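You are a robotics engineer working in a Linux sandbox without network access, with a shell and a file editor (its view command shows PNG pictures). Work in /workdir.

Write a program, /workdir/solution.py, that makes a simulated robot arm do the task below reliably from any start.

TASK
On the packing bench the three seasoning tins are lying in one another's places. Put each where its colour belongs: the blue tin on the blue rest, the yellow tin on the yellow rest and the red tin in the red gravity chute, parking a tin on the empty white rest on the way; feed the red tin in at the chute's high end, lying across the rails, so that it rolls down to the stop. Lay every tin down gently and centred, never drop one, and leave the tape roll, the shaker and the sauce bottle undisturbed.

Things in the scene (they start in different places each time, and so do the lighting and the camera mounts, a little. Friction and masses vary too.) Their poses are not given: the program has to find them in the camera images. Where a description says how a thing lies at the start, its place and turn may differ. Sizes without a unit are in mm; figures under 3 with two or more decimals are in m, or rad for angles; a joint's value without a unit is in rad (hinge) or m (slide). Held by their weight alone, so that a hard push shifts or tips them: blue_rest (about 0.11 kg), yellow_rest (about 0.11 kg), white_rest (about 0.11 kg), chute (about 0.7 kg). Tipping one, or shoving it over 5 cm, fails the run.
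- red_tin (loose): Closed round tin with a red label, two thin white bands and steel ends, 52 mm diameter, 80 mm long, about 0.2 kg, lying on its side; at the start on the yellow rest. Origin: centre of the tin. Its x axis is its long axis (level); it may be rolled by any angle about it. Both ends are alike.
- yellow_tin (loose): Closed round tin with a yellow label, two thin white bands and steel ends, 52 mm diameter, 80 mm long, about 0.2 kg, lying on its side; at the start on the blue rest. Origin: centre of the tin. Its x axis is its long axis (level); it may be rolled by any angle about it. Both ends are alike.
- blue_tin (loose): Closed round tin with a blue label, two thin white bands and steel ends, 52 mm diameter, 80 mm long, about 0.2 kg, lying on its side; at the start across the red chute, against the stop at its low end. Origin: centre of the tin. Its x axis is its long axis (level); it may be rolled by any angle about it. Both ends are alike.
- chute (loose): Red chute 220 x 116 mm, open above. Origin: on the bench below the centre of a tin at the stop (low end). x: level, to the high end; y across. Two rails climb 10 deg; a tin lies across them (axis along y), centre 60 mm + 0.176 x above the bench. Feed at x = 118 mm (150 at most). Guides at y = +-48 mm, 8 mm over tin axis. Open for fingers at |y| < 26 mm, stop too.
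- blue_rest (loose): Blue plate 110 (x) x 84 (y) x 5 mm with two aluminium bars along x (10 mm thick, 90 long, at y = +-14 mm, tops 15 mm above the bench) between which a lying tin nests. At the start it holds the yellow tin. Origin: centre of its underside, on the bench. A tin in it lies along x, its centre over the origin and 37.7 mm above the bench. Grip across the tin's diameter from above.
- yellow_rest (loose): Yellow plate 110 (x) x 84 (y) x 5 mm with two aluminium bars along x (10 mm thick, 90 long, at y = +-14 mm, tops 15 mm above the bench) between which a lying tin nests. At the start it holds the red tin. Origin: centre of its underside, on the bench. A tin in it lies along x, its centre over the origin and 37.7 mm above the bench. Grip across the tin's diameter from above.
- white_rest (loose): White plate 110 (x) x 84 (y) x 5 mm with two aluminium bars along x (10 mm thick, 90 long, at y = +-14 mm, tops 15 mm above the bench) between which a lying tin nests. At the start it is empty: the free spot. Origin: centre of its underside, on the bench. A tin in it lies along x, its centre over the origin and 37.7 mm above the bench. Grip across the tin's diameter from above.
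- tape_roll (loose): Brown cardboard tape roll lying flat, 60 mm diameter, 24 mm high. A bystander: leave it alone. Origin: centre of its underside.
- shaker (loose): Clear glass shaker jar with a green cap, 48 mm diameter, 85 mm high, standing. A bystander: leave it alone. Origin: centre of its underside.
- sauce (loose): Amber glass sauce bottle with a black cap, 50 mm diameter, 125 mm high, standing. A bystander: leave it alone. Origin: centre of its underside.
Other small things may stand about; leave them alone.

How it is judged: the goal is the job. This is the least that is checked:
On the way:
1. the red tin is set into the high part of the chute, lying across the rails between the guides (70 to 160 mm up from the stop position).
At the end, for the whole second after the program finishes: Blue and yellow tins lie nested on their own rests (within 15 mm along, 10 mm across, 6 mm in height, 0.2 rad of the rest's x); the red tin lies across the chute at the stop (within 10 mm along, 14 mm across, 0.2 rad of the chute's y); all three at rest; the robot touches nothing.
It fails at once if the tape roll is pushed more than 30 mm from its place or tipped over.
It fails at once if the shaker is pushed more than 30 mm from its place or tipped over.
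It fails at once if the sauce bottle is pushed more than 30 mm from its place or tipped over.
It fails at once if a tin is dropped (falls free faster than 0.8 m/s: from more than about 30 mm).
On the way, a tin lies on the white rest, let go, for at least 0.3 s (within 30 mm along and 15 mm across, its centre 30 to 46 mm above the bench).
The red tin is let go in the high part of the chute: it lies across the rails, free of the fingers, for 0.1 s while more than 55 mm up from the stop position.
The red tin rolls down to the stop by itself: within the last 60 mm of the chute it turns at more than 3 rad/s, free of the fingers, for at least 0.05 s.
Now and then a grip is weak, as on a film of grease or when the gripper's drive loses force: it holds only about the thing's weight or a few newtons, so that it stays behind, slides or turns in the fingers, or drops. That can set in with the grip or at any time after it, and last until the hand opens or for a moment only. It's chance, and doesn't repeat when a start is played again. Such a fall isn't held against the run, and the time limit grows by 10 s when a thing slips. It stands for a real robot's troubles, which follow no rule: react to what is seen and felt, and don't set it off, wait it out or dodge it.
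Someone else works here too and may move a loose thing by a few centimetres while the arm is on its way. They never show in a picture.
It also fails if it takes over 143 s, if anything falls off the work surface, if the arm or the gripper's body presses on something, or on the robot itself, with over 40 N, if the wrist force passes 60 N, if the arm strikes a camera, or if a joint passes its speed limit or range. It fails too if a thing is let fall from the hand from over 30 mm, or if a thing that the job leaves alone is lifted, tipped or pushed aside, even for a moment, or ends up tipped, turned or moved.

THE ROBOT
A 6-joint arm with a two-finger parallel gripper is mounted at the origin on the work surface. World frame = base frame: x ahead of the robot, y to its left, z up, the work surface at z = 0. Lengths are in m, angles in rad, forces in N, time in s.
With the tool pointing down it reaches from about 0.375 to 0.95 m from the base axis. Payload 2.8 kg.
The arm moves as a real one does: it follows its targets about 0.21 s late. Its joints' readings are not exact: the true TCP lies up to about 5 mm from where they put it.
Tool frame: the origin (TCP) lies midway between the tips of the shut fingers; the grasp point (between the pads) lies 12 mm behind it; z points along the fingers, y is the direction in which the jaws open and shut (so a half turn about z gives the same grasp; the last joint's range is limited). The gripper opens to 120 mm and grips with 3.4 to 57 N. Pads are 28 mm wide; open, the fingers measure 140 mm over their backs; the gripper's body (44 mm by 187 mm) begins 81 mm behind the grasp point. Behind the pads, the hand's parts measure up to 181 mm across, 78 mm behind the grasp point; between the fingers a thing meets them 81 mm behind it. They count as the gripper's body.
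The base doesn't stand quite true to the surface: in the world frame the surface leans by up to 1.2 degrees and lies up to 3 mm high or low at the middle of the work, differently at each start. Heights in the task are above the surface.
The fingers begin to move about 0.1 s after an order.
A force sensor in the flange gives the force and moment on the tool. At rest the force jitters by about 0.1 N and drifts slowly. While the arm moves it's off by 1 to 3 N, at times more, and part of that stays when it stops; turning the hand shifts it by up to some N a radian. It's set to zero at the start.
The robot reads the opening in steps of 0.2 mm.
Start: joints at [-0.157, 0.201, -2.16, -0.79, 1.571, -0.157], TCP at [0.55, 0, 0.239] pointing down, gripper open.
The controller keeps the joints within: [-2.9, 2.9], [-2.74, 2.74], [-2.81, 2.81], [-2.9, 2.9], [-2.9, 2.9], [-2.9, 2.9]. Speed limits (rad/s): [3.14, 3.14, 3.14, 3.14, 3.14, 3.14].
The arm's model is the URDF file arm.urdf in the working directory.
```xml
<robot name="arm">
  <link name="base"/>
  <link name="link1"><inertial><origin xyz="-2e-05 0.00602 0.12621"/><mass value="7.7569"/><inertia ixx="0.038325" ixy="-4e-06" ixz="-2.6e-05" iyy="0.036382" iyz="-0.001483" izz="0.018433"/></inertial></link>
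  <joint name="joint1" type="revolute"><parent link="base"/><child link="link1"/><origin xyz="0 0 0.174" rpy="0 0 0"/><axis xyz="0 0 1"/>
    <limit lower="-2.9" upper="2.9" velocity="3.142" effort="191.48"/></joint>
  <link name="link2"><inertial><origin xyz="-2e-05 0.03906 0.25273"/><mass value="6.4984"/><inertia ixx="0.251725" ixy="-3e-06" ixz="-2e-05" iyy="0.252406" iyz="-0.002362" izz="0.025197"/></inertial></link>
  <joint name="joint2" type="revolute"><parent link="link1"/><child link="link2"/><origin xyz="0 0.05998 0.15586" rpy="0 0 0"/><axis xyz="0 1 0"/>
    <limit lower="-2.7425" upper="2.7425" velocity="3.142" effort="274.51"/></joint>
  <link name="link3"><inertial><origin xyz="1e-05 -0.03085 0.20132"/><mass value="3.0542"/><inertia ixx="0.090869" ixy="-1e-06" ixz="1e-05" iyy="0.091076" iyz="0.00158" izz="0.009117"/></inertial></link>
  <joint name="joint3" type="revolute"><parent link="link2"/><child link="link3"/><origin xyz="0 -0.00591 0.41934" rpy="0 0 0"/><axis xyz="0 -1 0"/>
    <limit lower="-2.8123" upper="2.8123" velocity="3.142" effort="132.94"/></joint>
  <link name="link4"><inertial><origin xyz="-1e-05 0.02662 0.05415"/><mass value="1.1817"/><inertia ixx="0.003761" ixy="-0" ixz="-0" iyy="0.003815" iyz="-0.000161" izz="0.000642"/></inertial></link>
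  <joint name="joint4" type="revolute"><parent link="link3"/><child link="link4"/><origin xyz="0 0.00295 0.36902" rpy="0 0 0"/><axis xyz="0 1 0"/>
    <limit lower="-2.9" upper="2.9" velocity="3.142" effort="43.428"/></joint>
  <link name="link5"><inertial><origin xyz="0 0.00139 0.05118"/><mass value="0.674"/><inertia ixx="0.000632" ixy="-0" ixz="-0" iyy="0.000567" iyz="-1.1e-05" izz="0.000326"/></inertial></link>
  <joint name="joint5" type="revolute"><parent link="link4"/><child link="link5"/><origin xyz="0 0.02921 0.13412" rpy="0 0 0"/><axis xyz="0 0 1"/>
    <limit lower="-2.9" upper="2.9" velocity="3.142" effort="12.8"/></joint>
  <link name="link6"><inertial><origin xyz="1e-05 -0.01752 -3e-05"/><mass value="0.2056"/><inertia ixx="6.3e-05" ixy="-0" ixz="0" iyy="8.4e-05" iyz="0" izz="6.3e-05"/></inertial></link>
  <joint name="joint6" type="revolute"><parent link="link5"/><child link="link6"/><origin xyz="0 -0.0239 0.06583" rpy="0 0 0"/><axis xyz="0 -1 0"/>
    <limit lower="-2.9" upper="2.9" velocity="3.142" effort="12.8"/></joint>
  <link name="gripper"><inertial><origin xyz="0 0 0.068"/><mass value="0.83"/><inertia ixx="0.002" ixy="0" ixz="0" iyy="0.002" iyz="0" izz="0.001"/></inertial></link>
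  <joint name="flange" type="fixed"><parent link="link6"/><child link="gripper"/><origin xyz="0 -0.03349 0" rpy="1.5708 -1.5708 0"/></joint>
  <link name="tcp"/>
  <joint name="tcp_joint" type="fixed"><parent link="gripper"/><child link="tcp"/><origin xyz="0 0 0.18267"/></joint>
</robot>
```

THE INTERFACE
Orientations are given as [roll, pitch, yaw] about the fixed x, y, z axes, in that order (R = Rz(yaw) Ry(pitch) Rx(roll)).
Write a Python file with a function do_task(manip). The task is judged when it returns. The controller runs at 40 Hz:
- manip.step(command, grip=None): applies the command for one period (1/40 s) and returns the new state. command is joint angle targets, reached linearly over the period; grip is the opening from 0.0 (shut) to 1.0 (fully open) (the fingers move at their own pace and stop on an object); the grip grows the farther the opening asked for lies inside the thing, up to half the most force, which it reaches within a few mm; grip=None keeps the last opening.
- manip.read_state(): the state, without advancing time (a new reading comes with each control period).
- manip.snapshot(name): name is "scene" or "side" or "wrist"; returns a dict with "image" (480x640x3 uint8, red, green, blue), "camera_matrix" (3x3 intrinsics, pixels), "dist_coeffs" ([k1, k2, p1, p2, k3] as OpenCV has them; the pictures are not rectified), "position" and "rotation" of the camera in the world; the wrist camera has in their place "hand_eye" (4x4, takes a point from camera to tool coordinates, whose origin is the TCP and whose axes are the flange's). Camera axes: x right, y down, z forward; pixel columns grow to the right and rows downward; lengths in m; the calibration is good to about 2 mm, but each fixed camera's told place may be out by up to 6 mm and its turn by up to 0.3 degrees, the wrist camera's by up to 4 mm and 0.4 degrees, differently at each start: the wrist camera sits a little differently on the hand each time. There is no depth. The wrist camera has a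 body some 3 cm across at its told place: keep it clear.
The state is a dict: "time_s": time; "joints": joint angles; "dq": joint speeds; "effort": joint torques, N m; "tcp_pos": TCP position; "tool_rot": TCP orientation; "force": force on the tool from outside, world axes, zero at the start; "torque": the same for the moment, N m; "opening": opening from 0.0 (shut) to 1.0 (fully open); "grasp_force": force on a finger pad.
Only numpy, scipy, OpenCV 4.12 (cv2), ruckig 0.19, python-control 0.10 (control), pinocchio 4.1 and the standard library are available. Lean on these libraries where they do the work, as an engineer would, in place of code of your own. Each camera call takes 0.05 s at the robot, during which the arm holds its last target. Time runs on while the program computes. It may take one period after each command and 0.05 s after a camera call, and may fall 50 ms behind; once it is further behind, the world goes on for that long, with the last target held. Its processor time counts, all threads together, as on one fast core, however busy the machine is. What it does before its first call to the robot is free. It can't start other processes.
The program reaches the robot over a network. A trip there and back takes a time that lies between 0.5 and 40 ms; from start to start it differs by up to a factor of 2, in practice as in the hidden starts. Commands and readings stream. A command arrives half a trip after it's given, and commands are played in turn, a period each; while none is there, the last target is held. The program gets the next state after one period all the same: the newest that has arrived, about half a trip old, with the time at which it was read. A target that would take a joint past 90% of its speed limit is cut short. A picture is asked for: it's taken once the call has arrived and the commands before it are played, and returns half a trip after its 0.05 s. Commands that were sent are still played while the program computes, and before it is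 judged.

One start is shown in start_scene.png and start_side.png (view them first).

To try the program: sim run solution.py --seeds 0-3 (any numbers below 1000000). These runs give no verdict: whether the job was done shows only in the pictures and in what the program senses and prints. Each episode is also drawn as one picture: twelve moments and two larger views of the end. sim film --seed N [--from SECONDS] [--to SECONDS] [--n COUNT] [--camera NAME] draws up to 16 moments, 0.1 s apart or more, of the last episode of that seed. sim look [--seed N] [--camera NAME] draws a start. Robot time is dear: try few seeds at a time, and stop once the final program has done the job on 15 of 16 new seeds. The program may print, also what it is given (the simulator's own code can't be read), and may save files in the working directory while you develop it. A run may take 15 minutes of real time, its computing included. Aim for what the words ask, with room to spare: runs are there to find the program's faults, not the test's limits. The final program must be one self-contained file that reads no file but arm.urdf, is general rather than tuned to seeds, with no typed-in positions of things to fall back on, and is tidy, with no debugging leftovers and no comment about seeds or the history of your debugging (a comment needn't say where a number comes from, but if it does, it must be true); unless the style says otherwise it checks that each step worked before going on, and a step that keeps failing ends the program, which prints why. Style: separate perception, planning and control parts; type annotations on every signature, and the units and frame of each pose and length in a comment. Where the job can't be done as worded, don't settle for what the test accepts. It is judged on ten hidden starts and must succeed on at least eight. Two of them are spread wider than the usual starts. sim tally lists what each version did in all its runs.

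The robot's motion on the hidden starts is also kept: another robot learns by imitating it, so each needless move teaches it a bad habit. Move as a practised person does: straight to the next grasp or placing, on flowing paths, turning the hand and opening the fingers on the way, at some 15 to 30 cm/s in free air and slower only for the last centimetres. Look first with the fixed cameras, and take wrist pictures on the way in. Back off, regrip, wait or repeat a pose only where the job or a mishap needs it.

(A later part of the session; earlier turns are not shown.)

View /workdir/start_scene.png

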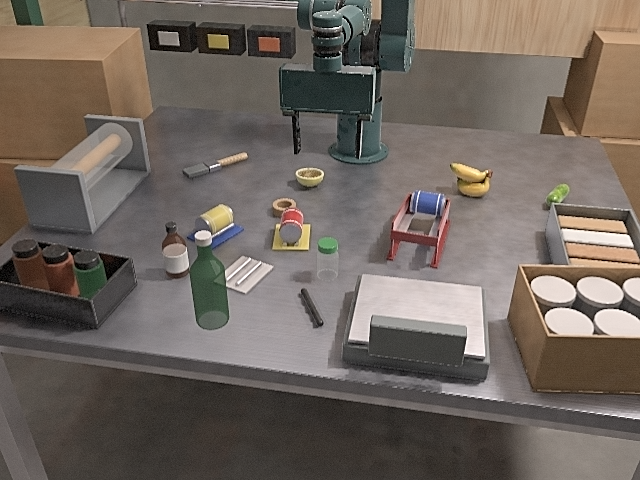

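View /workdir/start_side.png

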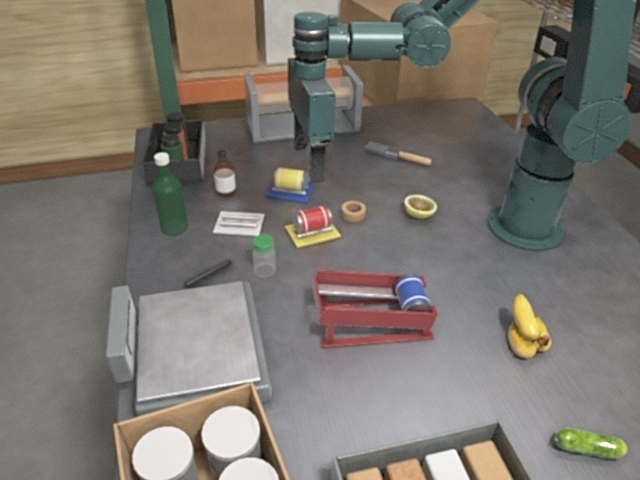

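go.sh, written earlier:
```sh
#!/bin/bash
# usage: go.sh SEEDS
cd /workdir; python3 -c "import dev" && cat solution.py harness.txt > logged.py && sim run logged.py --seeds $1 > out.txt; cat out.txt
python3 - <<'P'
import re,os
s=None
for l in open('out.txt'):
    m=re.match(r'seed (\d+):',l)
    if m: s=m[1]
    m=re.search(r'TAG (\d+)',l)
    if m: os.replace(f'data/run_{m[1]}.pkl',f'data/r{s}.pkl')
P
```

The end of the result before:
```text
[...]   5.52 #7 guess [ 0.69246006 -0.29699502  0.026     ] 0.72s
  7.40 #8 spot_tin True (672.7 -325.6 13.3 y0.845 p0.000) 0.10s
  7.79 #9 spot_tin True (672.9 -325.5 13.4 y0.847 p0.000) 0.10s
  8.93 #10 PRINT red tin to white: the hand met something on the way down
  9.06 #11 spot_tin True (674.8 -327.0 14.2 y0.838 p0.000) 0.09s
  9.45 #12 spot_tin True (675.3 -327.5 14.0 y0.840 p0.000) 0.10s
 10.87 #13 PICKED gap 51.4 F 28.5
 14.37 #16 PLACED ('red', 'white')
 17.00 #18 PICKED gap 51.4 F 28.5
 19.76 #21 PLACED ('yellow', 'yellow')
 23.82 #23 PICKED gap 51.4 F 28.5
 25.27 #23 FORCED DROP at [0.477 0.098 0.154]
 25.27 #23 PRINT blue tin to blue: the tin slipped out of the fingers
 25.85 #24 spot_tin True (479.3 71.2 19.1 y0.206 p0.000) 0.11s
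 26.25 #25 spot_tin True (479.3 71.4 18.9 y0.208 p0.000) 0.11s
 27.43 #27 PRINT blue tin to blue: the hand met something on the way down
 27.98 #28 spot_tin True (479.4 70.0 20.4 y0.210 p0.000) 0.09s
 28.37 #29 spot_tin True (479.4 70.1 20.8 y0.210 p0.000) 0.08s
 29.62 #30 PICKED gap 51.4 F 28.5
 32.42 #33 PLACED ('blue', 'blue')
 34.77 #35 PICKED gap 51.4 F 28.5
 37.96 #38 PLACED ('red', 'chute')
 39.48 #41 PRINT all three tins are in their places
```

```bash
cd /workdir; python3 show.py 2 4,5,8,10,11,24,27,28,29; cp pics/a.png pics/c.png;  python3 show.py 1 10,23,29
```

View /workdir/pics/c.png

View /workdir/pics/a.png

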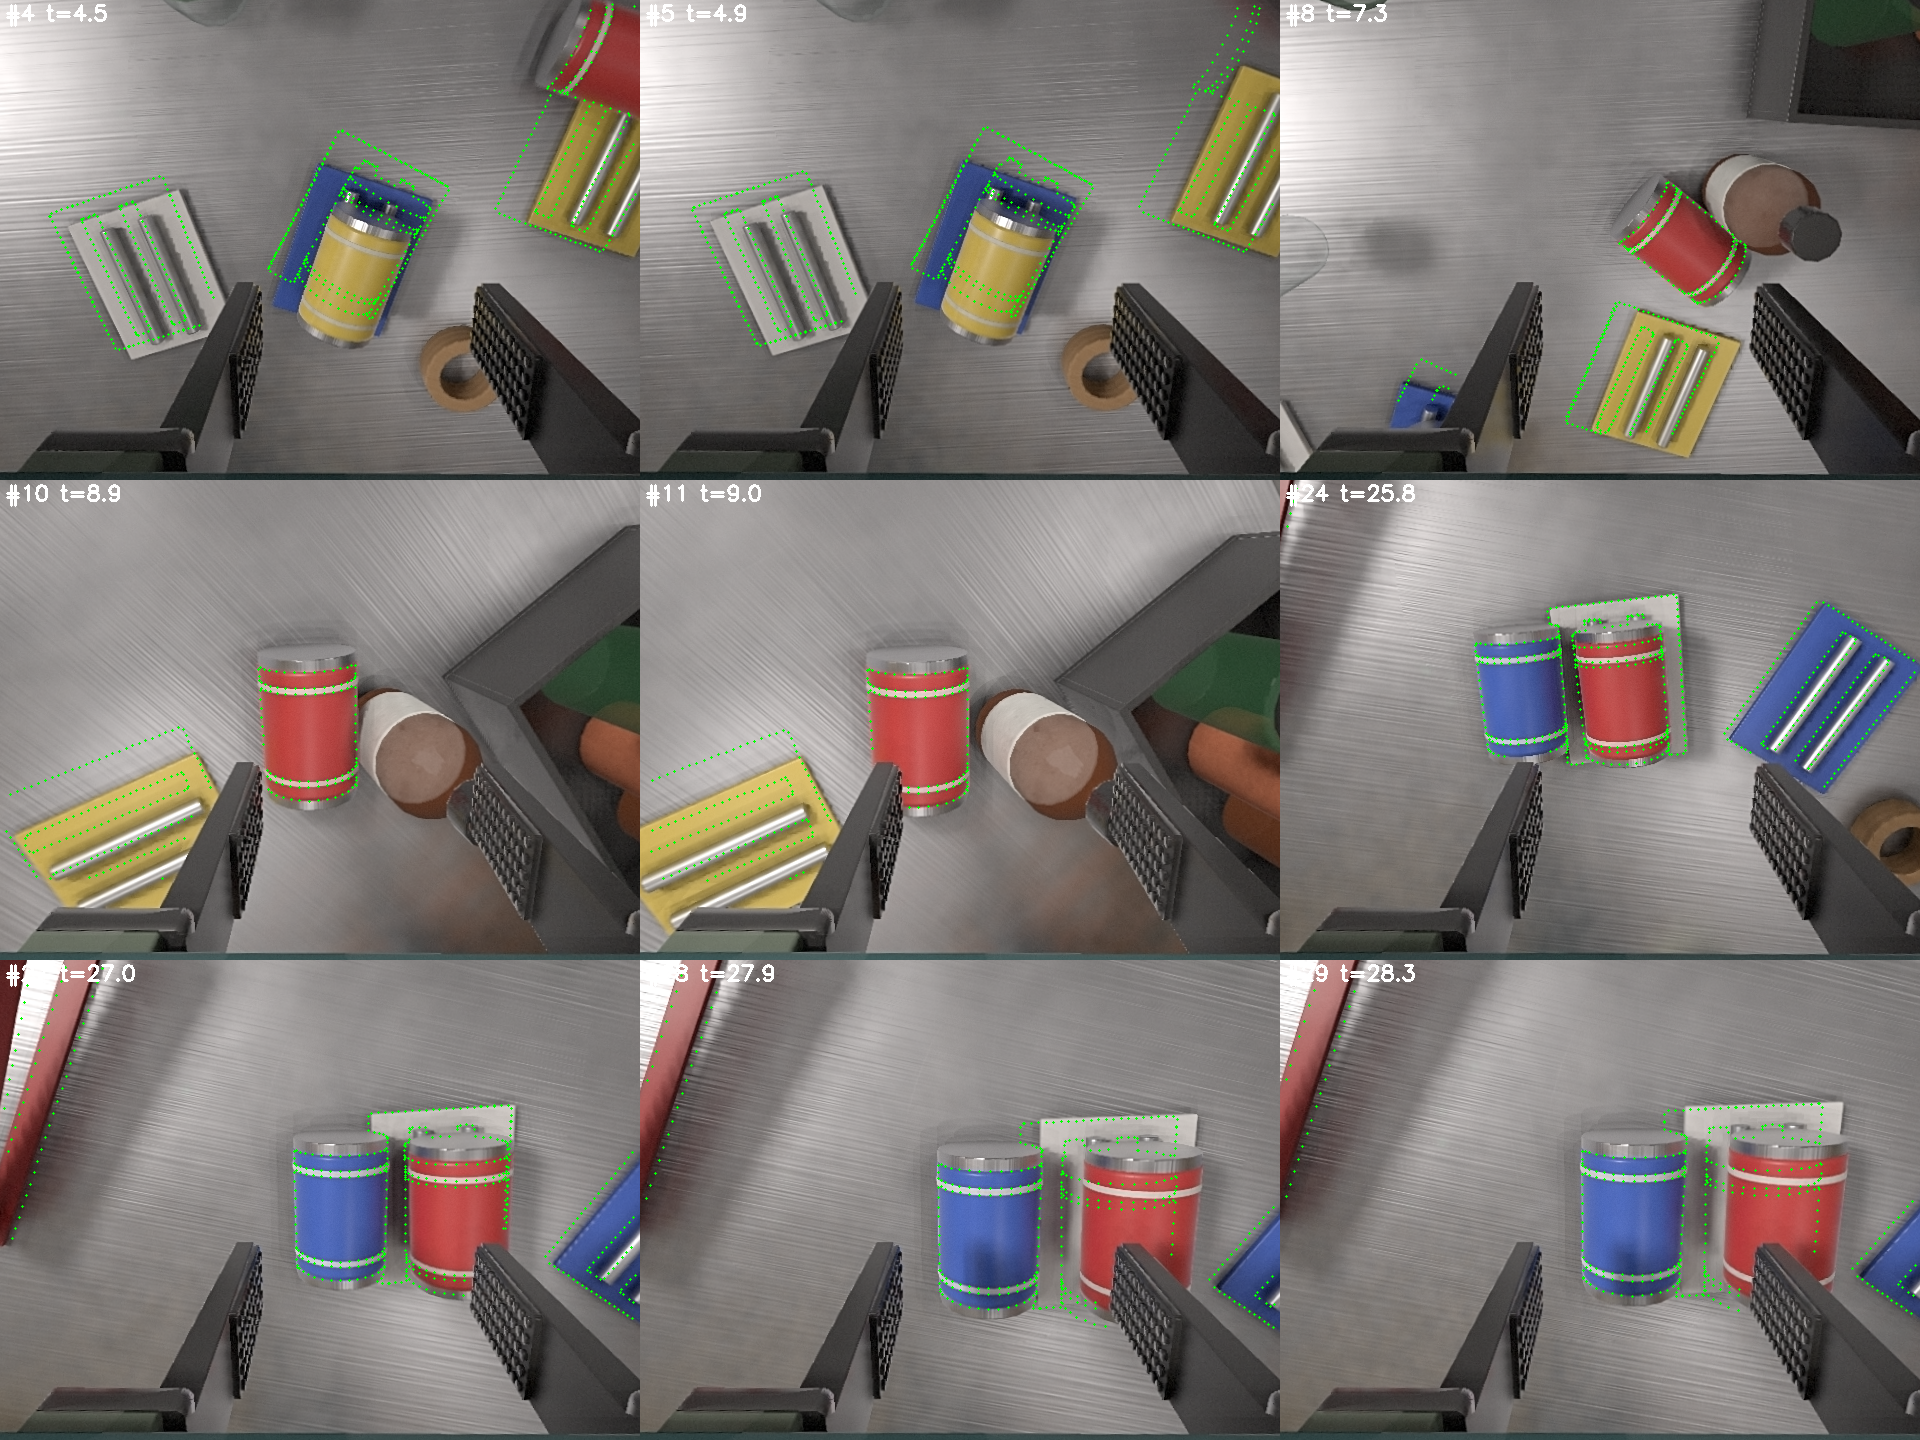

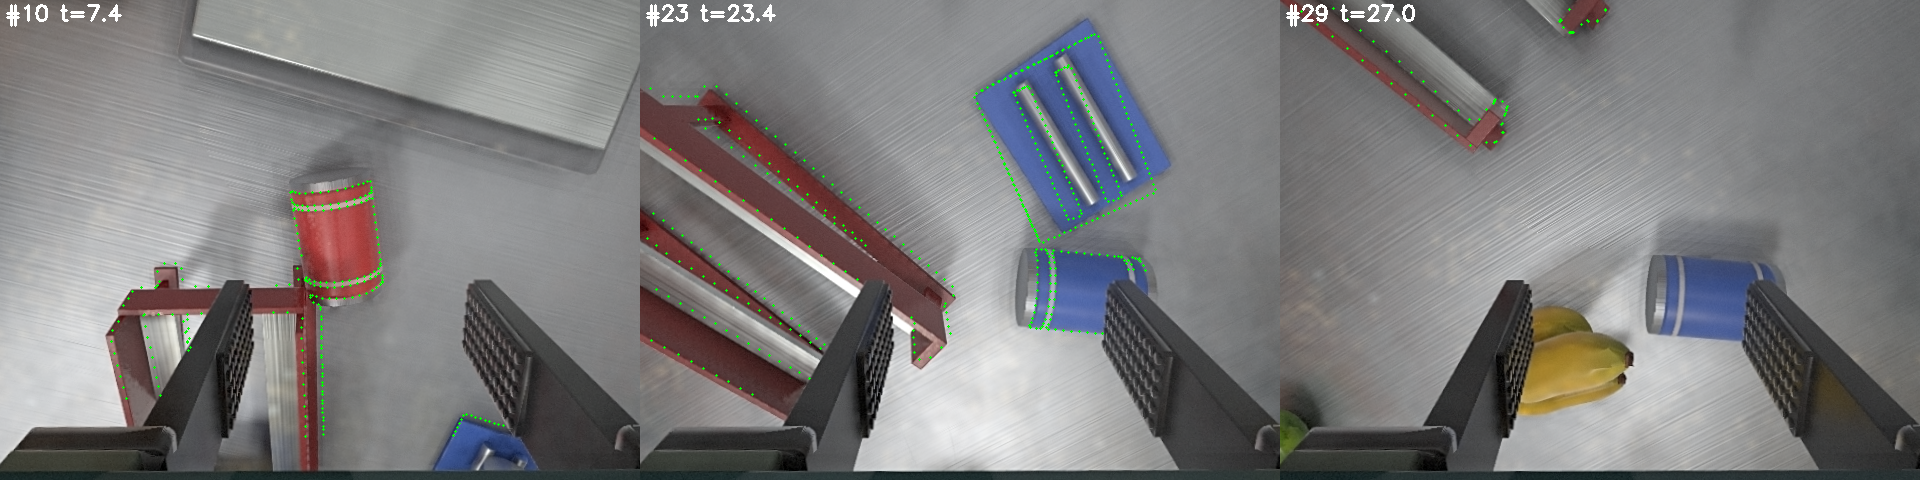

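```bash
cd /workdir; python3 - <<'E'
from ed import edit
edit('0_head.py','''GRASP_DEPTH = 0.012                           # m from the TCP back to the grasp point
''','','''@dataclass
class Solid:''','''@dataclass(frozen=True, eq=False)
class Hold:
    """A way of gripping a tin."""
    width: float         # m between the pads
    open_gap: float      # m between the pads on the way in and out
    depth: float         # m from the TCP back to the tin's centre
    turn: float          # rad about z from the tool's x axis to the tin's

    def grip(self, centre: float) -> Array:
        """Pose of the tin in the tool frame, lying at `centre` (m) along the tool's y."""
        return make_pose((0, centre, -self.depth), self.turn)


BY_SIDES = Hold(2 * TIN_RADIUS, 0.078, 0.012, 0.0)
BY_ENDS = Hold(2 * TIN_HALF_LENGTH, 0.098, 0.006, np.pi / 2)    # for a tin that has rolled away


@dataclass
class Solid:''')
edit('1_vision.py','HELD_FREEDOM = (0.02, 0.001, 0.01, 0.0, 0.3, 0.01)','''HELD_FREEDOM = {BY_SIDES: (0.02, 0.001, 0.01, 0.0, 0.3, 0.01),
                BY_ENDS: (0.001, 0.02, 0.01, 0.0, 0.01, 0.01)}''')
edit('3_world.py','''NOMINAL_GRIP = make_pose((0, 0, -GRASP_DEPTH))    # pose of a well held tin, tool frame
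''','','''        self.grip = NOMINAL_GRIP    # pose of the held tin, tool frame
        self.jaw_centre = 0.0       # m, tool y at which the wrist camera sees a gripped tin
''','''        self.jaw_centre = 0.0    # m, tool y at which the wrist camera sees a gripped tin
        self.hold = BY_SIDES
        self.grip = self.hold.grip(self.jaw_centre)    # pose of the held tin, tool frame
''','''        body, tool = TINS[tin], view.hand[1]
''','''        body, tool, freedom = TINS[tin], view.hand[1], HELD_FREEDOM[self.hold]
''','refine(view, body, pose, others, HELD_FREEDOM, 0.003)','refine(view, body, pose, others, freedom, 0.003)',
'''            for pitch in span(0.9, 0.3):
                guess = tool @ make_pose((0, self.jaw_centre, -GRASP_DEPTH), pitch=pitch)''','''            for pitch in span(0.9 if self.hold is BY_SIDES else 0.0, 0.3):
                guess = tool @ self.hold.grip(self.jaw_centre) @ make_pose(pitch=pitch)''',
'found[1], others, HELD_FREEDOM, 0.003','found[1], others, freedom, 0.003','tool, others, HELD_FREEDOM)','tool, others, freedom)',
'''    def see_tin(self''','''    def obstacles(self, tin: str) -> Array:
        """Points (m, world) on everything known but this tin."""
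        points = [apply(pose, body.outline(np.array([0.0, 0.0, 1.0]))[0])
                  for body, pose in self.around(TINS[tin])]
        if self.bottle is not None:
            angle = span(np.pi, 0.3)
            points.append(self.bottle + np.c_[0.025 * np.cos(angle), 0.025 * np.sin(angle), 0 * angle + 0.08])
        return np.vstack(points)

    def see_tin(self''')
edit('4_plan.py','''def lean_from(''','''def finger_room(tin: Array, hold: Hold, obstacles: Array) -> float:
    """Least level distance (m) from the open fingers to obstacle points (m, world)."""
    points = apply(np.linalg.inv(make_pose(tin[:3, 3], heading(tin) + hold.turn)), obstacles)
    x, y, _ = np.abs(points[points[:, 2] > -hold.depth - 0.003]).T
    beside = np.maximum(y - hold.open_gap / 2 - 0.010, hold.width / 2 - y)
    return float(np.hypot((x - 0.014).clip(0), beside.clip(0)).min(initial=1.0))


def choose_hold(tin: Array, obstacles: Array, failed: Hold | None) -> Hold:
    """How to take a tin that lies in no holder.

    It has rolled sideways until something stopped it, seen or not, so its ends come first.
    """
    def merit(hold: Hold) -> float:
        room = min(finger_room(tin, hold, obstacles), 0.008)
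        return room + 0.001 * (hold is BY_ENDS) - 0.004 * (hold is failed)

    return max((BY_ENDS, BY_SIDES), key=merit)


def lean_from(''','''    """TCP pose, near `yaw` (rad), at which a tin with pose `grip` (tool frame) is at `target`."""''',
'''    """TCP pose, near `yaw` (rad), that brings the pose `grip` (tool frame) to `target`.

    The x axes of both lie square to the way the jaws move; either sense of them will do.
    """''')
edit('5_control.py','''OPEN_GAP, SQUEEZE_GAP, EMPTY_GAP = 0.078, 0.042, 0.047    # m between the pads
''','''SQUEEZE = 0.010          # m by which the fingers are ordered into a tin
''','''        self.carrying = False

''','''        self.held_width: float | None = None                        # m, of what is carried

''','''        if self.carrying and self.gap < EMPTY_GAP:
            self.carrying = False''','''        if self.held_width and self.gap < self.held_width - SQUEEZE / 2:
            self.held_width = None''')
edit('3_world.py','''            if best.support < 0.8 and''','''            if best.support < 0.8 and''')
E
cat > src/6_job.py <<'E'
# ======================================================================================
# The job: perception, planning and control put together
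# ======================================================================================

CRUISE = 0.160           # m, TCP above the bench: a carried tin clears the sauce bottle
CLEAR = 0.046            # m above a grasp or a seat from which the hand may move sideways
LAST_LOOK = 0.092        # m above a grasp or a seat at which the last picture is taken
FEEL_FROM, FEEL_TO = 0.006, -0.014    # m above a seat between which it is felt for
ENTRY_SPEED, WARY_SPEED = 0.14, 0.05  # m/s down to a holder, and down to a stray tin
TOUCH_FORCE, BUMP_FORCE = 3.0, 9.0    # N
FIRM_GRIP = 8.0          # N on a pad
FEED_GAP = 0.086         # m, leaves the tin room to start rolling in the chute
SETTLE_TIME = 0.5        # s for a tin to stop moving
TIME_LIMIT = 135.0       # s
ATTEMPTS = 5


class Job:
    """Moves the tins one by one, checking each step and mending what goes wrong."""

    def __init__(self, arm: Arm) -> None:
        self.arm = arm
        self.world = World(arm.fixed_views())
        self.clear_z = -np.inf    # m, world: TCP height at which the hand is free of its last place

    def run(self) -> None:
        for tin, holder in MOVES:
            self.transfer(tin, holder)
        for tin in self.astray(list(HOME)):
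            print(f"the {tin} tin is not seen in its place")
            self.relocate(tin)
            self.transfer(tin, HOME[tin])
            if self.astray([tin]):
                raise Failure(f"the {tin} tin does not stay in its place")

    def transfer(self, tin: str, holder: str) -> None:
        """Brings a tin to a holder, unless a close look shows it nested there already."""
        arm, world = self.arm, self.world
        failed = None
        for _ in range(ATTEMPTS):
            try:
                if not arm.held_width:
                    stray = world.holder_of(tin, 2.0) is None
                    grasp = self.reach_for(tin, stray, failed)
                    if holder != "chute" and world.holder_of(tin, 1.0) == holder:
                        return
                    self.pick(grasp, WARY_SPEED if stray else ENTRY_SPEED)
                if holder == "chute" and world.hold is BY_ENDS:    # no room between the guides
                    self.place(tin, "white")
                    continue
                self.place(tin, holder)
                return
            except Mishap as mishap:
                print(f"{tin} tin to {holder}: {mishap}")
                failed = world.hold
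                self.recover(tin)
        raise Failure(f"the {tin} tin could not be put on the {holder} holder")

    def astray(self, tins: list[str]) -> list[str]:
        """Lifts the hand clear and returns those of the tins that no camera shows at home."""
        arm = self.arm
        self.rise(self.clear_z + 0.06)
        for _ in range(2):
            arm.wait(SETTLE_TIME)
            wrist, fixed = arm.look("wrist"), arm.fixed_views()
            tins = [tin for tin in tins if not self.world.is_home(wrist, fixed, tin)]
            if not tins:
                break
        return tins

    def cruise_z(self) -> float:
        """TCP height for level moves (m, world)."""
        return CRUISE + float(np.mean([pose[2, 3] for pose in self.world.holders.values()]))

    def take_off(self) -> None:
        """Starts up to the cruising height and returns once the hand may move sideways."""
        self.arm.go_to_height(self.cruise_z())
        self.arm.run_until(lambda: self.arm.z > min(self.clear_z, self.cruise_z() - 0.01))

    def approach(self, target: Callable[[], Array], see: Callable[[View], bool],
                 crowded: bool = False) -> Array:
        """Arcs over to just above a tin or a seat, correcting from wrist pictures on the way.

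        `target` gives the pose of the tin or seat, which `see` updates.  In a `crowded` place
        the hand comes and goes straight down and up.  Returns the TCP pose to end at; the hand
        is still on its way down.
        """
        arm, world = self.arm, self.world
        if arm.state["time_s"] > TIME_LIMIT:
            raise Failure("time has run out")
        square = make_pose(yaw=-world.hold.turn)
        yaw = choose_yaw(target() @ square, arm.yaw)

        def aim() -> Array:
            bottle = world.bottle if world.hold is BY_SIDES else None
            goal = tool_pose(target() @ square, world.grip @ square, yaw, bottle)
            if not MIN_RADIUS < np.hypot(*goal[:2, 3]) < MAX_RADIUS:
                raise Failure("the next place is out of the arm's reach")
            arm.steer(goal, yaw)
            return goal

        far = np.linalg.norm(target()[:2, 3] - arm.level.position[:2]) > 0.04
        if far or abs(yaw - arm.yaw) > 0.4:
            self.take_off()
            aim()
            arm.run_until(lambda: arm.level.time_left < 0.55)
            see(arm.look("wrist"))
        goal = aim()
        overlap = 0.2 + max(0.0, arm.z - goal[2, 3] - LAST_LOOK) / SINK_SPEED    # s
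        arm.run_until(lambda: arm.level.time_left < (0.05 if crowded else overlap))
        arm.go_to_height(goal[2, 3] + CLEAR, SINK_SPEED)
        for _ in range(3):
            arm.run_until(lambda: arm.z < goal[2, 3] + LAST_LOOK and arm.level.time_left < 0.12)
            self.clear_z = self.cruise_z() if crowded else goal[2, 3] + CLEAR
            if not see(arm.look("wrist")):
                raise Mishap("the wrist camera does not find it where it was")
            before, goal = goal, aim()
            shift = np.linalg.norm(goal[:2, 3] - before[:2, 3])
            if shift > 0.006 or arm.level.time_left > 0.35:
                arm.go_to_height(goal[2, 3] + CLEAR, SINK_SPEED)
                arm.run_until(lambda: arm.level.time_left < 0.2)
            if shift < 0.015:
                return goal
        raise Mishap("it keeps moving")

    def descend(self, z: float, speed: float, end_velocity: float = 0.0) -> None:
        """Goes down to a TCP height (m, world), giving way if the hand meets something."""
        arm = self.arm
        free = arm.lift_force(10)
        arm.go_to_height(z, speed, end_velocity)
        arm.run_until(lambda: arm.height.time_left <= 0 or arm.lift_force(1) > free + BUMP_FORCE)
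        if arm.height.time_left > 0:
            arm.stay_at_height(arm.state["tcp_pos"][2] + 0.008)
            raise Mishap("the hand met something on the way down")

    def reach_for(self, tin: str, stray: bool, failed: Hold | None) -> Array:
        """Brings the open hand over a tin; returns the TCP pose for the grasp."""
        world = self.world
        world.hold = choose_hold(world.tins[tin], world.obstacles(tin), failed) if stray else BY_SIDES
        world.grip = world.hold.grip(world.jaw_centre)
        self.arm.set_gap(world.hold.open_gap)
        return self.approach(lambda: world.tins[tin], lambda view: world.see_tin(view, tin), stray)

    def pick(self, grasp: Array, speed: float) -> None:
        """Goes on down to the TCP pose `grasp` at `speed` (m/s) and grips the tin there."""
        arm, width = self.arm, self.world.hold.width
        self.descend(grasp[2, 3], speed)
        arm.set_gap(width - SQUEEZE, 0.14)
        arm.run_until(lambda: arm.state["grasp_force"] > 2 * FIRM_GRIP, 0.8)
        arm.run_until(lambda: abs(arm.gap - width) < 0.002, 0.3)
        if arm.state["grasp_force"] < FIRM_GRIP or abs(arm.gap - width) > SQUEEZE / 2:
            raise Mishap("the fingers got no firm hold")
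        arm.held_width = width

    def place(self, tin: str, holder: str) -> None:
        """Carries the held tin to a holder, feels for the seat, checks it and lets go."""
        arm, world = self.arm, self.world

        def seat() -> Array:
            return world.holders[holder] @ (FEED_SEAT if holder == "chute" else REST_SEAT)

        def see(view: View) -> bool:
            held = world.see_grip(view, tin)
            return world.see_holder(view, holder) and held

        seat_z = self.approach(seat, see)[2, 3]
        self.descend(seat_z + FEEL_FROM, ENTRY_SPEED, -TOUCH_SPEED)
        free = arm.lift_force(10)
        arm.run_until(lambda: arm.lift_force(2) > free + TOUCH_FORCE or arm.z < seat_z + FEEL_TO)
        arm.stay_at_height(arm.state["tcp_pos"][2] + 0.0006)
        if see(arm.look("wrist")) and not lies_in(world.tins[tin], seat()):
            raise Mishap("the tin does not sit in its seat")
        arm.held_width = None
        arm.set_gap(FEED_GAP if holder == "chute" else world.hold.open_gap)
        if not arm.run_until(lambda: arm.gap > world.hold.width, 1.0):
            raise Failure("the fingers do not open")
        world.tins[tin] = world.seat(holder)

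    def rise(self, z: float) -> None:
        """Stops the level motion and comes up to at least this TCP height (m, world)."""
        arm = self.arm
        arm.halt()
        arm.go_to_height(max(min(z, self.cruise_z() + 0.02), arm.z + 0.15 * arm.height.velocity[0]))
        arm.run_until(lambda: max(arm.height.time_left, arm.level.time_left) <= 0)

    def recover(self, tin: str) -> None:
        """After a mishap, gets clear and finds out anew where things are."""
        arm, world = self.arm, self.world
        try:
            if arm.held_width:
                self.rise(self.clear_z + 0.07)
                world.see_grip(arm.look("wrist"), tin)
                world.find_holders(arm.fixed_views())
                return
        except Mishap as mishap:
            print(f"{tin} tin: {mishap}")
        gripping = arm.state["grasp_force"] > 1.0
        arm.set_gap(world.hold.open_gap)
        if gripping:
            arm.halt()
            arm.run_until(lambda: arm.state["grasp_force"] < 0.5, 0.4)
        self.rise(self.clear_z + 0.04)
        self.relocate(tin)

    def relocate(self, tin: str) -> None:
        """Finds a tin that is out of the hand, once it has stopped rolling."""
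        arm, world = self.arm, self.world
        searched, last = [], None    # m, world
        while len(searched) < ATTEMPTS and arm.state["time_s"] < TIME_LIMIT:
            view = arm.look("wrist")
            if world.spot_tin(view, tin):
                here = world.tins[tin][:3, 3]
                still = last is not None and np.linalg.norm(here - last) < 0.003
                if still or world.holder_of(tin, 1.0):
                    world.see_neighbours(view, tin)
                    return
                last = here
                arm.wait(0.2)
                continue
            world.tins.pop(tin, None)
            guess = world.guess_tin(arm.fixed_views(), tin, searched[:-1])
            if guess is None:
                break
            searched.append(guess)
            self.hover_over(guess)
        raise Failure(f"the {tin} tin is not to be found lying still within reach")

    def hover_over(self, point: Array) -> None:
        """Brings the wrist camera to where it sees this point (m, world) and its surroundings."""
        arm = self.arm
        radius = np.hypot(*point[:2])
        above = make_pose(point * np.clip(radius, MIN_RADIUS, MAX_RADIUS) / radius)
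        yaw = choose_yaw(above @ make_pose(yaw=arm.yaw), arm.yaw)
        self.take_off()
        arm.steer(above @ make_pose(yaw=yaw) @ FLIP, yaw)
        arm.run_until(lambda: arm.level.time_left <= 0)


def do_task(manip: Any) -> None:
    """Sorts the tins, or stops and prints why it cannot."""
    model = pin.buildModelFromUrdf("arm.urdf")
    try:
        Job(Arm(manip, model)).run()
    except Failure as failure:
        print(f"stopped: {failure}")
    else:
        print("all three tins are in their places")
E
python3 - <<'E'
from ed import edit
edit('3_world.py','''    def see_grip(self''','''    def see_neighbours(self, view: View, tin: str) -> None:
        """Updates the holders near a fallen tin, and their tins, as it may have struck them."""
        contents = {self.holder_of(other, 2.0): other for other in self.tins}
        for holder, pose in list(self.holders.items()):
            if np.linalg.norm((pose - self.tins[tin])[:3, 3]) < 0.25:
                if holder not in contents:
                    self.see_holder(view, holder)
                elif contents[holder] != tin:
                    self.see_tin(view, contents[holder])

    def see_grip(self''')
E
./go.sh 2-4 drop.txt | grep -v TAG;  python3 ev.py 2 3 4 | grep -E "FORCED|spot|guess|PRINT|PICK|PLACED"
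```

```text
seed 2: ran (28.16 s, 5.13 s of it while the program computed)
  peaks (forces smoothed over 0.04 s; joint_speed as a share of its limit): {'wrist_N': 50.94, 'joint_speed': 0.59}
  printed:
    4.16 red tin to white: the tin slipped out of the fingers
    16.46 yellow tin to yellow: the wrist camera does not find it where it was
    26.83 stopped: the yellow tin is not to be found lying still within reach
seed 3: ran (28.86 s, 4.22 s of it while the program computed)
  peaks (forces smoothed over 0.04 s; joint_speed as a share of its limit): {'wrist_N': 40.99, 'joint_speed': 0.53}
  printed:
    4.07 red tin to white: the tin slipped out of the fingers
    15.91 yellow tin to yellow: the wrist camera does not find it where it was
    27.55 stopped: the yellow tin is not to be found lying still within reach
seed 4: ran (42.08 s, 9.64 s of it while the program computed)
  peaks (forces smoothed over 0.04 s; joint_speed as a share of its limit): {'wrist_N': 49.02, 'joint_speed': 0.51}
  printed:
    3.90 red tin to white: the tin slipped out of the fingers
    15.88 yellow tin to yellow: the wrist camera does not find it where it was
    20.07 yellow tin to yellow: the hand met something on the way down
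    24.27 yellow tin to yellow: the wrist camera does not find it where it was
    27.12 yellow tin to yellow: the wrist camera does not find it where it was
    30.56 yellow tin to yellow: the wrist camera does not find it where it was
    40.77 stopped: the yellow tin is not to be found lying still within reach
seed 2 drawn, picture: /workdir/pics/film_27_2.png
seed 3 drawn, picture: /workdir/pics/film_27_3.png
seed 4 drawn, picture: /workdir/pics/film_27_4.png
3 run
  3.06 #3 PICKED gap 51.4 F 28.5
  4.16 #3 FORCED DROP at [ 0.538 -0.18   0.157]
  4.16 #3 PRINT red tin to white: the tin slipped out of the fingers
  4.71 #4 spot_tin True (667.5 -133.4 18.9 y0.657 p0.000) 0.14s
  5.15 #5 spot_tin False  0.19s
  5.53 #7 guess [ 0.72662916 -0.18827664  0.0240257 ] 0.72s
  7.45 #8 spot_tin True (732.3 -218.5 15.3 y0.658 p0.000) 0.08s
  7.83 #9 spot_tin True (732.5 -218.4 15.3 y0.659 p0.000) 0.08s
 11.40 #11 PICKED gap 79.8 F 28.5
 15.11 #14 PLACED ('red', 'white')
 16.46 #16 PRINT yellow tin to yellow: the wrist camera does not find it where it was
 17.44 #17 spot_tin False  0.42s
 18.06 #19 guess [ 0.50984216 -0.13751465  0.0308912 ] 0.61s
 19.05 #20 spot_tin False  0.40s
 19.66 #22 guess [ 0.51395382 -0.13202875  0.04074979] 0.24s
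 20.24 #23 spot_tin False  0.44s
 20.85 #25 guess [ 0.59230861 -0.24867033  0.04100137] 0.37s
 22.12 #26 spot_tin False  0.34s
 22.64 #28 guess [ 0.59270594 -0.24961675  0.04078444] 0.45s
 23.31 #29 spot_tin False  0.35s
 23.85 #31 guess [0.25783382 0.33595468 0.07      ] 0.25s
 26.83 #31 PRINT stopped: the yellow tin is not to be found lying still within reach
  2.94 #3 PICKED gap 51.4 F 28.5
  4.07 #3 FORCED DROP at [ 0.595 -0.153  0.156]
  4.07 #3 PRINT red tin to white: the tin slipped out of the fingers
  4.55 #4 spot_tin True (556.6 -75.4 17.0 y0.432 p0.000) 0.09s
  4.92 #5 spot_tin True (536.0 -30.9 17.4 y0.432 p0.000) 0.09s
  5.30 #6 spot_tin True (521.2 1.2 17.5 y0.434 p0.000) 0.09s
  5.67 #7 spot_tin True (511.9 21.3 17.6 y0.436 p0.000) 0.09s
  6.05 #8 spot_tin True (508.7 28.2 17.4 y0.436 p0.000) 0.09s
  6.42 #9 spot_tin True (508.9 27.7 17.4 y0.435 p0.000) 0.10s
 10.46 #11 PICKED gap 80.0 F 16.9
 13.30 #14 PLACED ('red', 'white')
 15.91 #16 PRINT yellow tin to yellow: the wrist camera does not find it where it was
 16.88 #17 spot_tin False  0.40s
 17.43 #19 guess [ 0.54996673 -0.39237141  0.04033734] 0.32s
 18.04 #20 spot_tin False  0.42s
 18.62 #22 guess [ 0.55012033 -0.39392436  0.04036373] 0.30s
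 19.16 #23 spot_tin False  0.43s
 19.75 #25 guess [0.33377725 0.32022903 0.0581484 ] 0.44s
 23.28 #26 spot_tin False  0.21s
 23.67 #28 guess [0.33431677 0.32062137 0.0581484 ] 0.36s
 24.20 #29 spot_tin False  0.24s
 24.60 #31 guess [ 0.66498183 -0.21223361  0.045     ] 0.40s
 27.55 #31 PRINT stopped: the yellow tin is not to be found lying still within reach
  3.25 #3 PICKED gap 51.5 F 28.7
  3.90 #3 FORCED DROP at [ 0.525 -0.361  0.126]
  3.90 #3 PRINT red tin to white: the tin slipped out of the fingers
  4.82 #4 spot_tin True (551.1 -145.6 20.4 y-0.094 p0.000) 0.09s
  5.19 #5 spot_tin True (552.2 -135.6 20.4 y-0.090 p0.000) 0.09s
  5.57 #6 spot_tin True (548.3 -183.2 20.7 y-0.090 p0.000) 0.08s
  5.94 #7 spot_tin True (545.4 -217.2 20.7 y-0.086 p0.000) 0.09s
  6.33 #8 spot_tin True (543.5 -239.1 20.9 y-0.084 p0.000) 0.09s
  6.70 #9 spot_tin True (542.8 -248.5 21.0 y-0.084 p0.000) 0.09s
  7.08 #10 spot_tin True (542.7 -249.1 21.0 y-0.084 p0.000) 0.09s
 11.14 #12 PICKED gap 79.8 F 28.4
 14.29 #15 PLACED ('red', 'white')
 15.88 #17 PRINT yellow tin to yellow: the wrist camera does not find it where it was
 16.84 #18 spot_tin False  0.18s
 17.21 #20 guess [0.50279529 0.09523191 0.03240182] 0.58s
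 17.97 #21 spot_tin False  0.18s
 18.32 #23 guess [0.50095628 0.09548092 0.03264064] 0.50s
 19.06 #24 spot_tin True (511.9 99.3 36.5 y2.757 p0.011) 0.20s
 20.07 #25 PRINT yellow tin to yellow: the hand met something on the way down
 20.97 #26 spot_tin False  0.17s
 21.33 #28 guess [0.50572099 0.10146175 0.04609137] 0.60s
 22.27 #29 spot_tin False  0.18s
 22.64 #31 guess [0.49965972 0.09678831 0.0319266 ] 0.63s
 23.62 #32 spot_tin True (511.4 100.8 36.9 y2.753 p0.000) 0.19s
 24.27 #33 PRINT yellow tin to yellow: the wrist camera does not find it where it was
 25.24 #34 spot_tin False  0.20s
 25.62 #36 guess [0.5104276  0.10062182 0.04581738] 0.60s
 26.36 #37 spot_tin True (516.2 100.5 37.3 y2.756 p0.000) 0.21s
 27.12 #38 PRINT yellow tin to yellow: the wrist camera does not find it where it was
 28.08 #39 spot_tin False  0.17s
 28.43 #41 guess [0.50760315 0.0958921  0.03160508] 0.65s
 29.42 #42 spot_tin True (518.6 100.8 37.3 y2.758 p0.016) 0.19s
 29.88 #43 spot_tin True (518.6 100.7 36.4 y2.759 p0.000) 0.21s
 30.56 #44 PRINT yellow tin to yellow: the wrist camera does not find it where it was
 31.52 #45 spot_tin False  0.16s
 31.87 #47 guess [0.50605717 0.0983842  0.03177088] 0.59s
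 32.88 #48 spot_tin False  0.18s
 33.25 #50 guess [0.51021167 0.09723813 0.03284461] 0.47s
 34.02 #51 spot_tin True (521.0 101.0 36.3 y2.758 p0.013) 0.19s
 34.49 #52 spot_tin False  0.18s
 34.84 #54 guess [ 0.55468242 -0.33261927  0.02698729] 0.44s
 37.29 #55 spot_tin False  0.18s
 37.65 #57 guess [ 0.55523063 -0.33158928  0.02712364] 0.42s
 38.28 #58 spot_tin False  0.16s
 38.62 #60 guess [0.477082   0.09656687 0.026     ] 0.23s
 40.77 #60 PRINT stopped: the yellow tin is not to be found lying still within reach
```

```bash
cd /workdir; python3 ev.py 3 | awk '$1>6 && $1<17.5'; python3 show.py 3 11,13,14,15,16,17; python3 plot.py 2 3 4
```

View /workdir/pics/a.png

View /workdir/pics/b.png

```text
  6.05 #8 spot_tin True (508.7 28.2 17.4 y0.436 p0.000) 0.09s
  6.42 #9 spot_tin True (508.9 27.7 17.4 y0.435 p0.000) 0.10s
  6.42 #9    track white (498.6 109.7 -3.3 y1.001 p0.001) s=0.92 n=242 d=[-4.3  0.5 -0.8] tcpz=157
  7.60 #10    track red_tin (511.2 26.1 18.5 y0.432 p0.024) s=0.99 n=205 d=[ 2.4 -1.6  1.2] tcpz=157
  8.51 #11    track red_tin (511.5 24.8 20.2 y0.434 p0.018) s=0.99 n=213 d=[ 1.2 -1.3  3. ] tcpz=124
  8.51 #11 goal (511.2 24.7 14.0 y-1.133 p0.000) roll 0.00
 10.46 #11 PICKED gap 80.0 F 16.9
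 11.47 #12    grip True (0.3 -0.3 -6.8 y1.571 p0.000) s=0.98 n=200 0.016s
 11.47 #12    track white (499.7 106.3 -3.3 y0.998 p0.001) s=1.00 n=28 d=[ 1.1 -3.4 -0.1] tcpz=154
 11.96 #13    grip True (0.2 -0.3 -6.9 y1.568 p-0.000) s=0.95 n=204 0.019s
 11.96 #13    track white (499.9 106.5 -2.8 y0.995 p0.001) s=0.99 n=180 d=[ 1.3 -3.2  0.5] tcpz=136
 11.96 #13 goal (499.5 106.4 28.1 y-0.576 p0.001) roll 0.00
 13.08 #13 stay z=27.5 Fz=4.0
 13.18 #14    grip True (0.3 -0.3 -6.8 y1.567 p-0.000) s=0.93 n=214 0.012s
 13.18 #14    track white (501.2 106.8 -3.5 y1.001 p0.001) s=0.98 n=115 d=[ 1.3  0.3 -0.7] tcpz=27
 13.18 #14    lies_in True (-0.9 -0.5 -0.6 y3.138 p-0.000)
 13.30 #14 PLACED ('red', 'white')
 15.39 #15    track yellow_tin (546.4 -397.6 27.7 y2.730 p-0.008) s=0.95 n=237 d=[-2.9 -0.6 -8.4] tcpz=159
 15.39 #15    track blue (543.7 -395.9 -8.0 y2.727 p-0.000) s=0.96 n=102 d=[-2.6  1.7  2.2] tcpz=159
 15.91 #16    track yellow_tin (548.1 -396.4 34.7 y2.731 p-0.017) s=0.49 n=243 d=[1.9 1.2 7.2] tcpz=121
 15.91 #16 PRINT yellow tin to yellow: the wrist camera does not find it where it was
 16.88 #17 spot_tin False  0.40s
 17.43 #19 guess [ 0.54996673 -0.39237141  0.04033734] 0.32s
```

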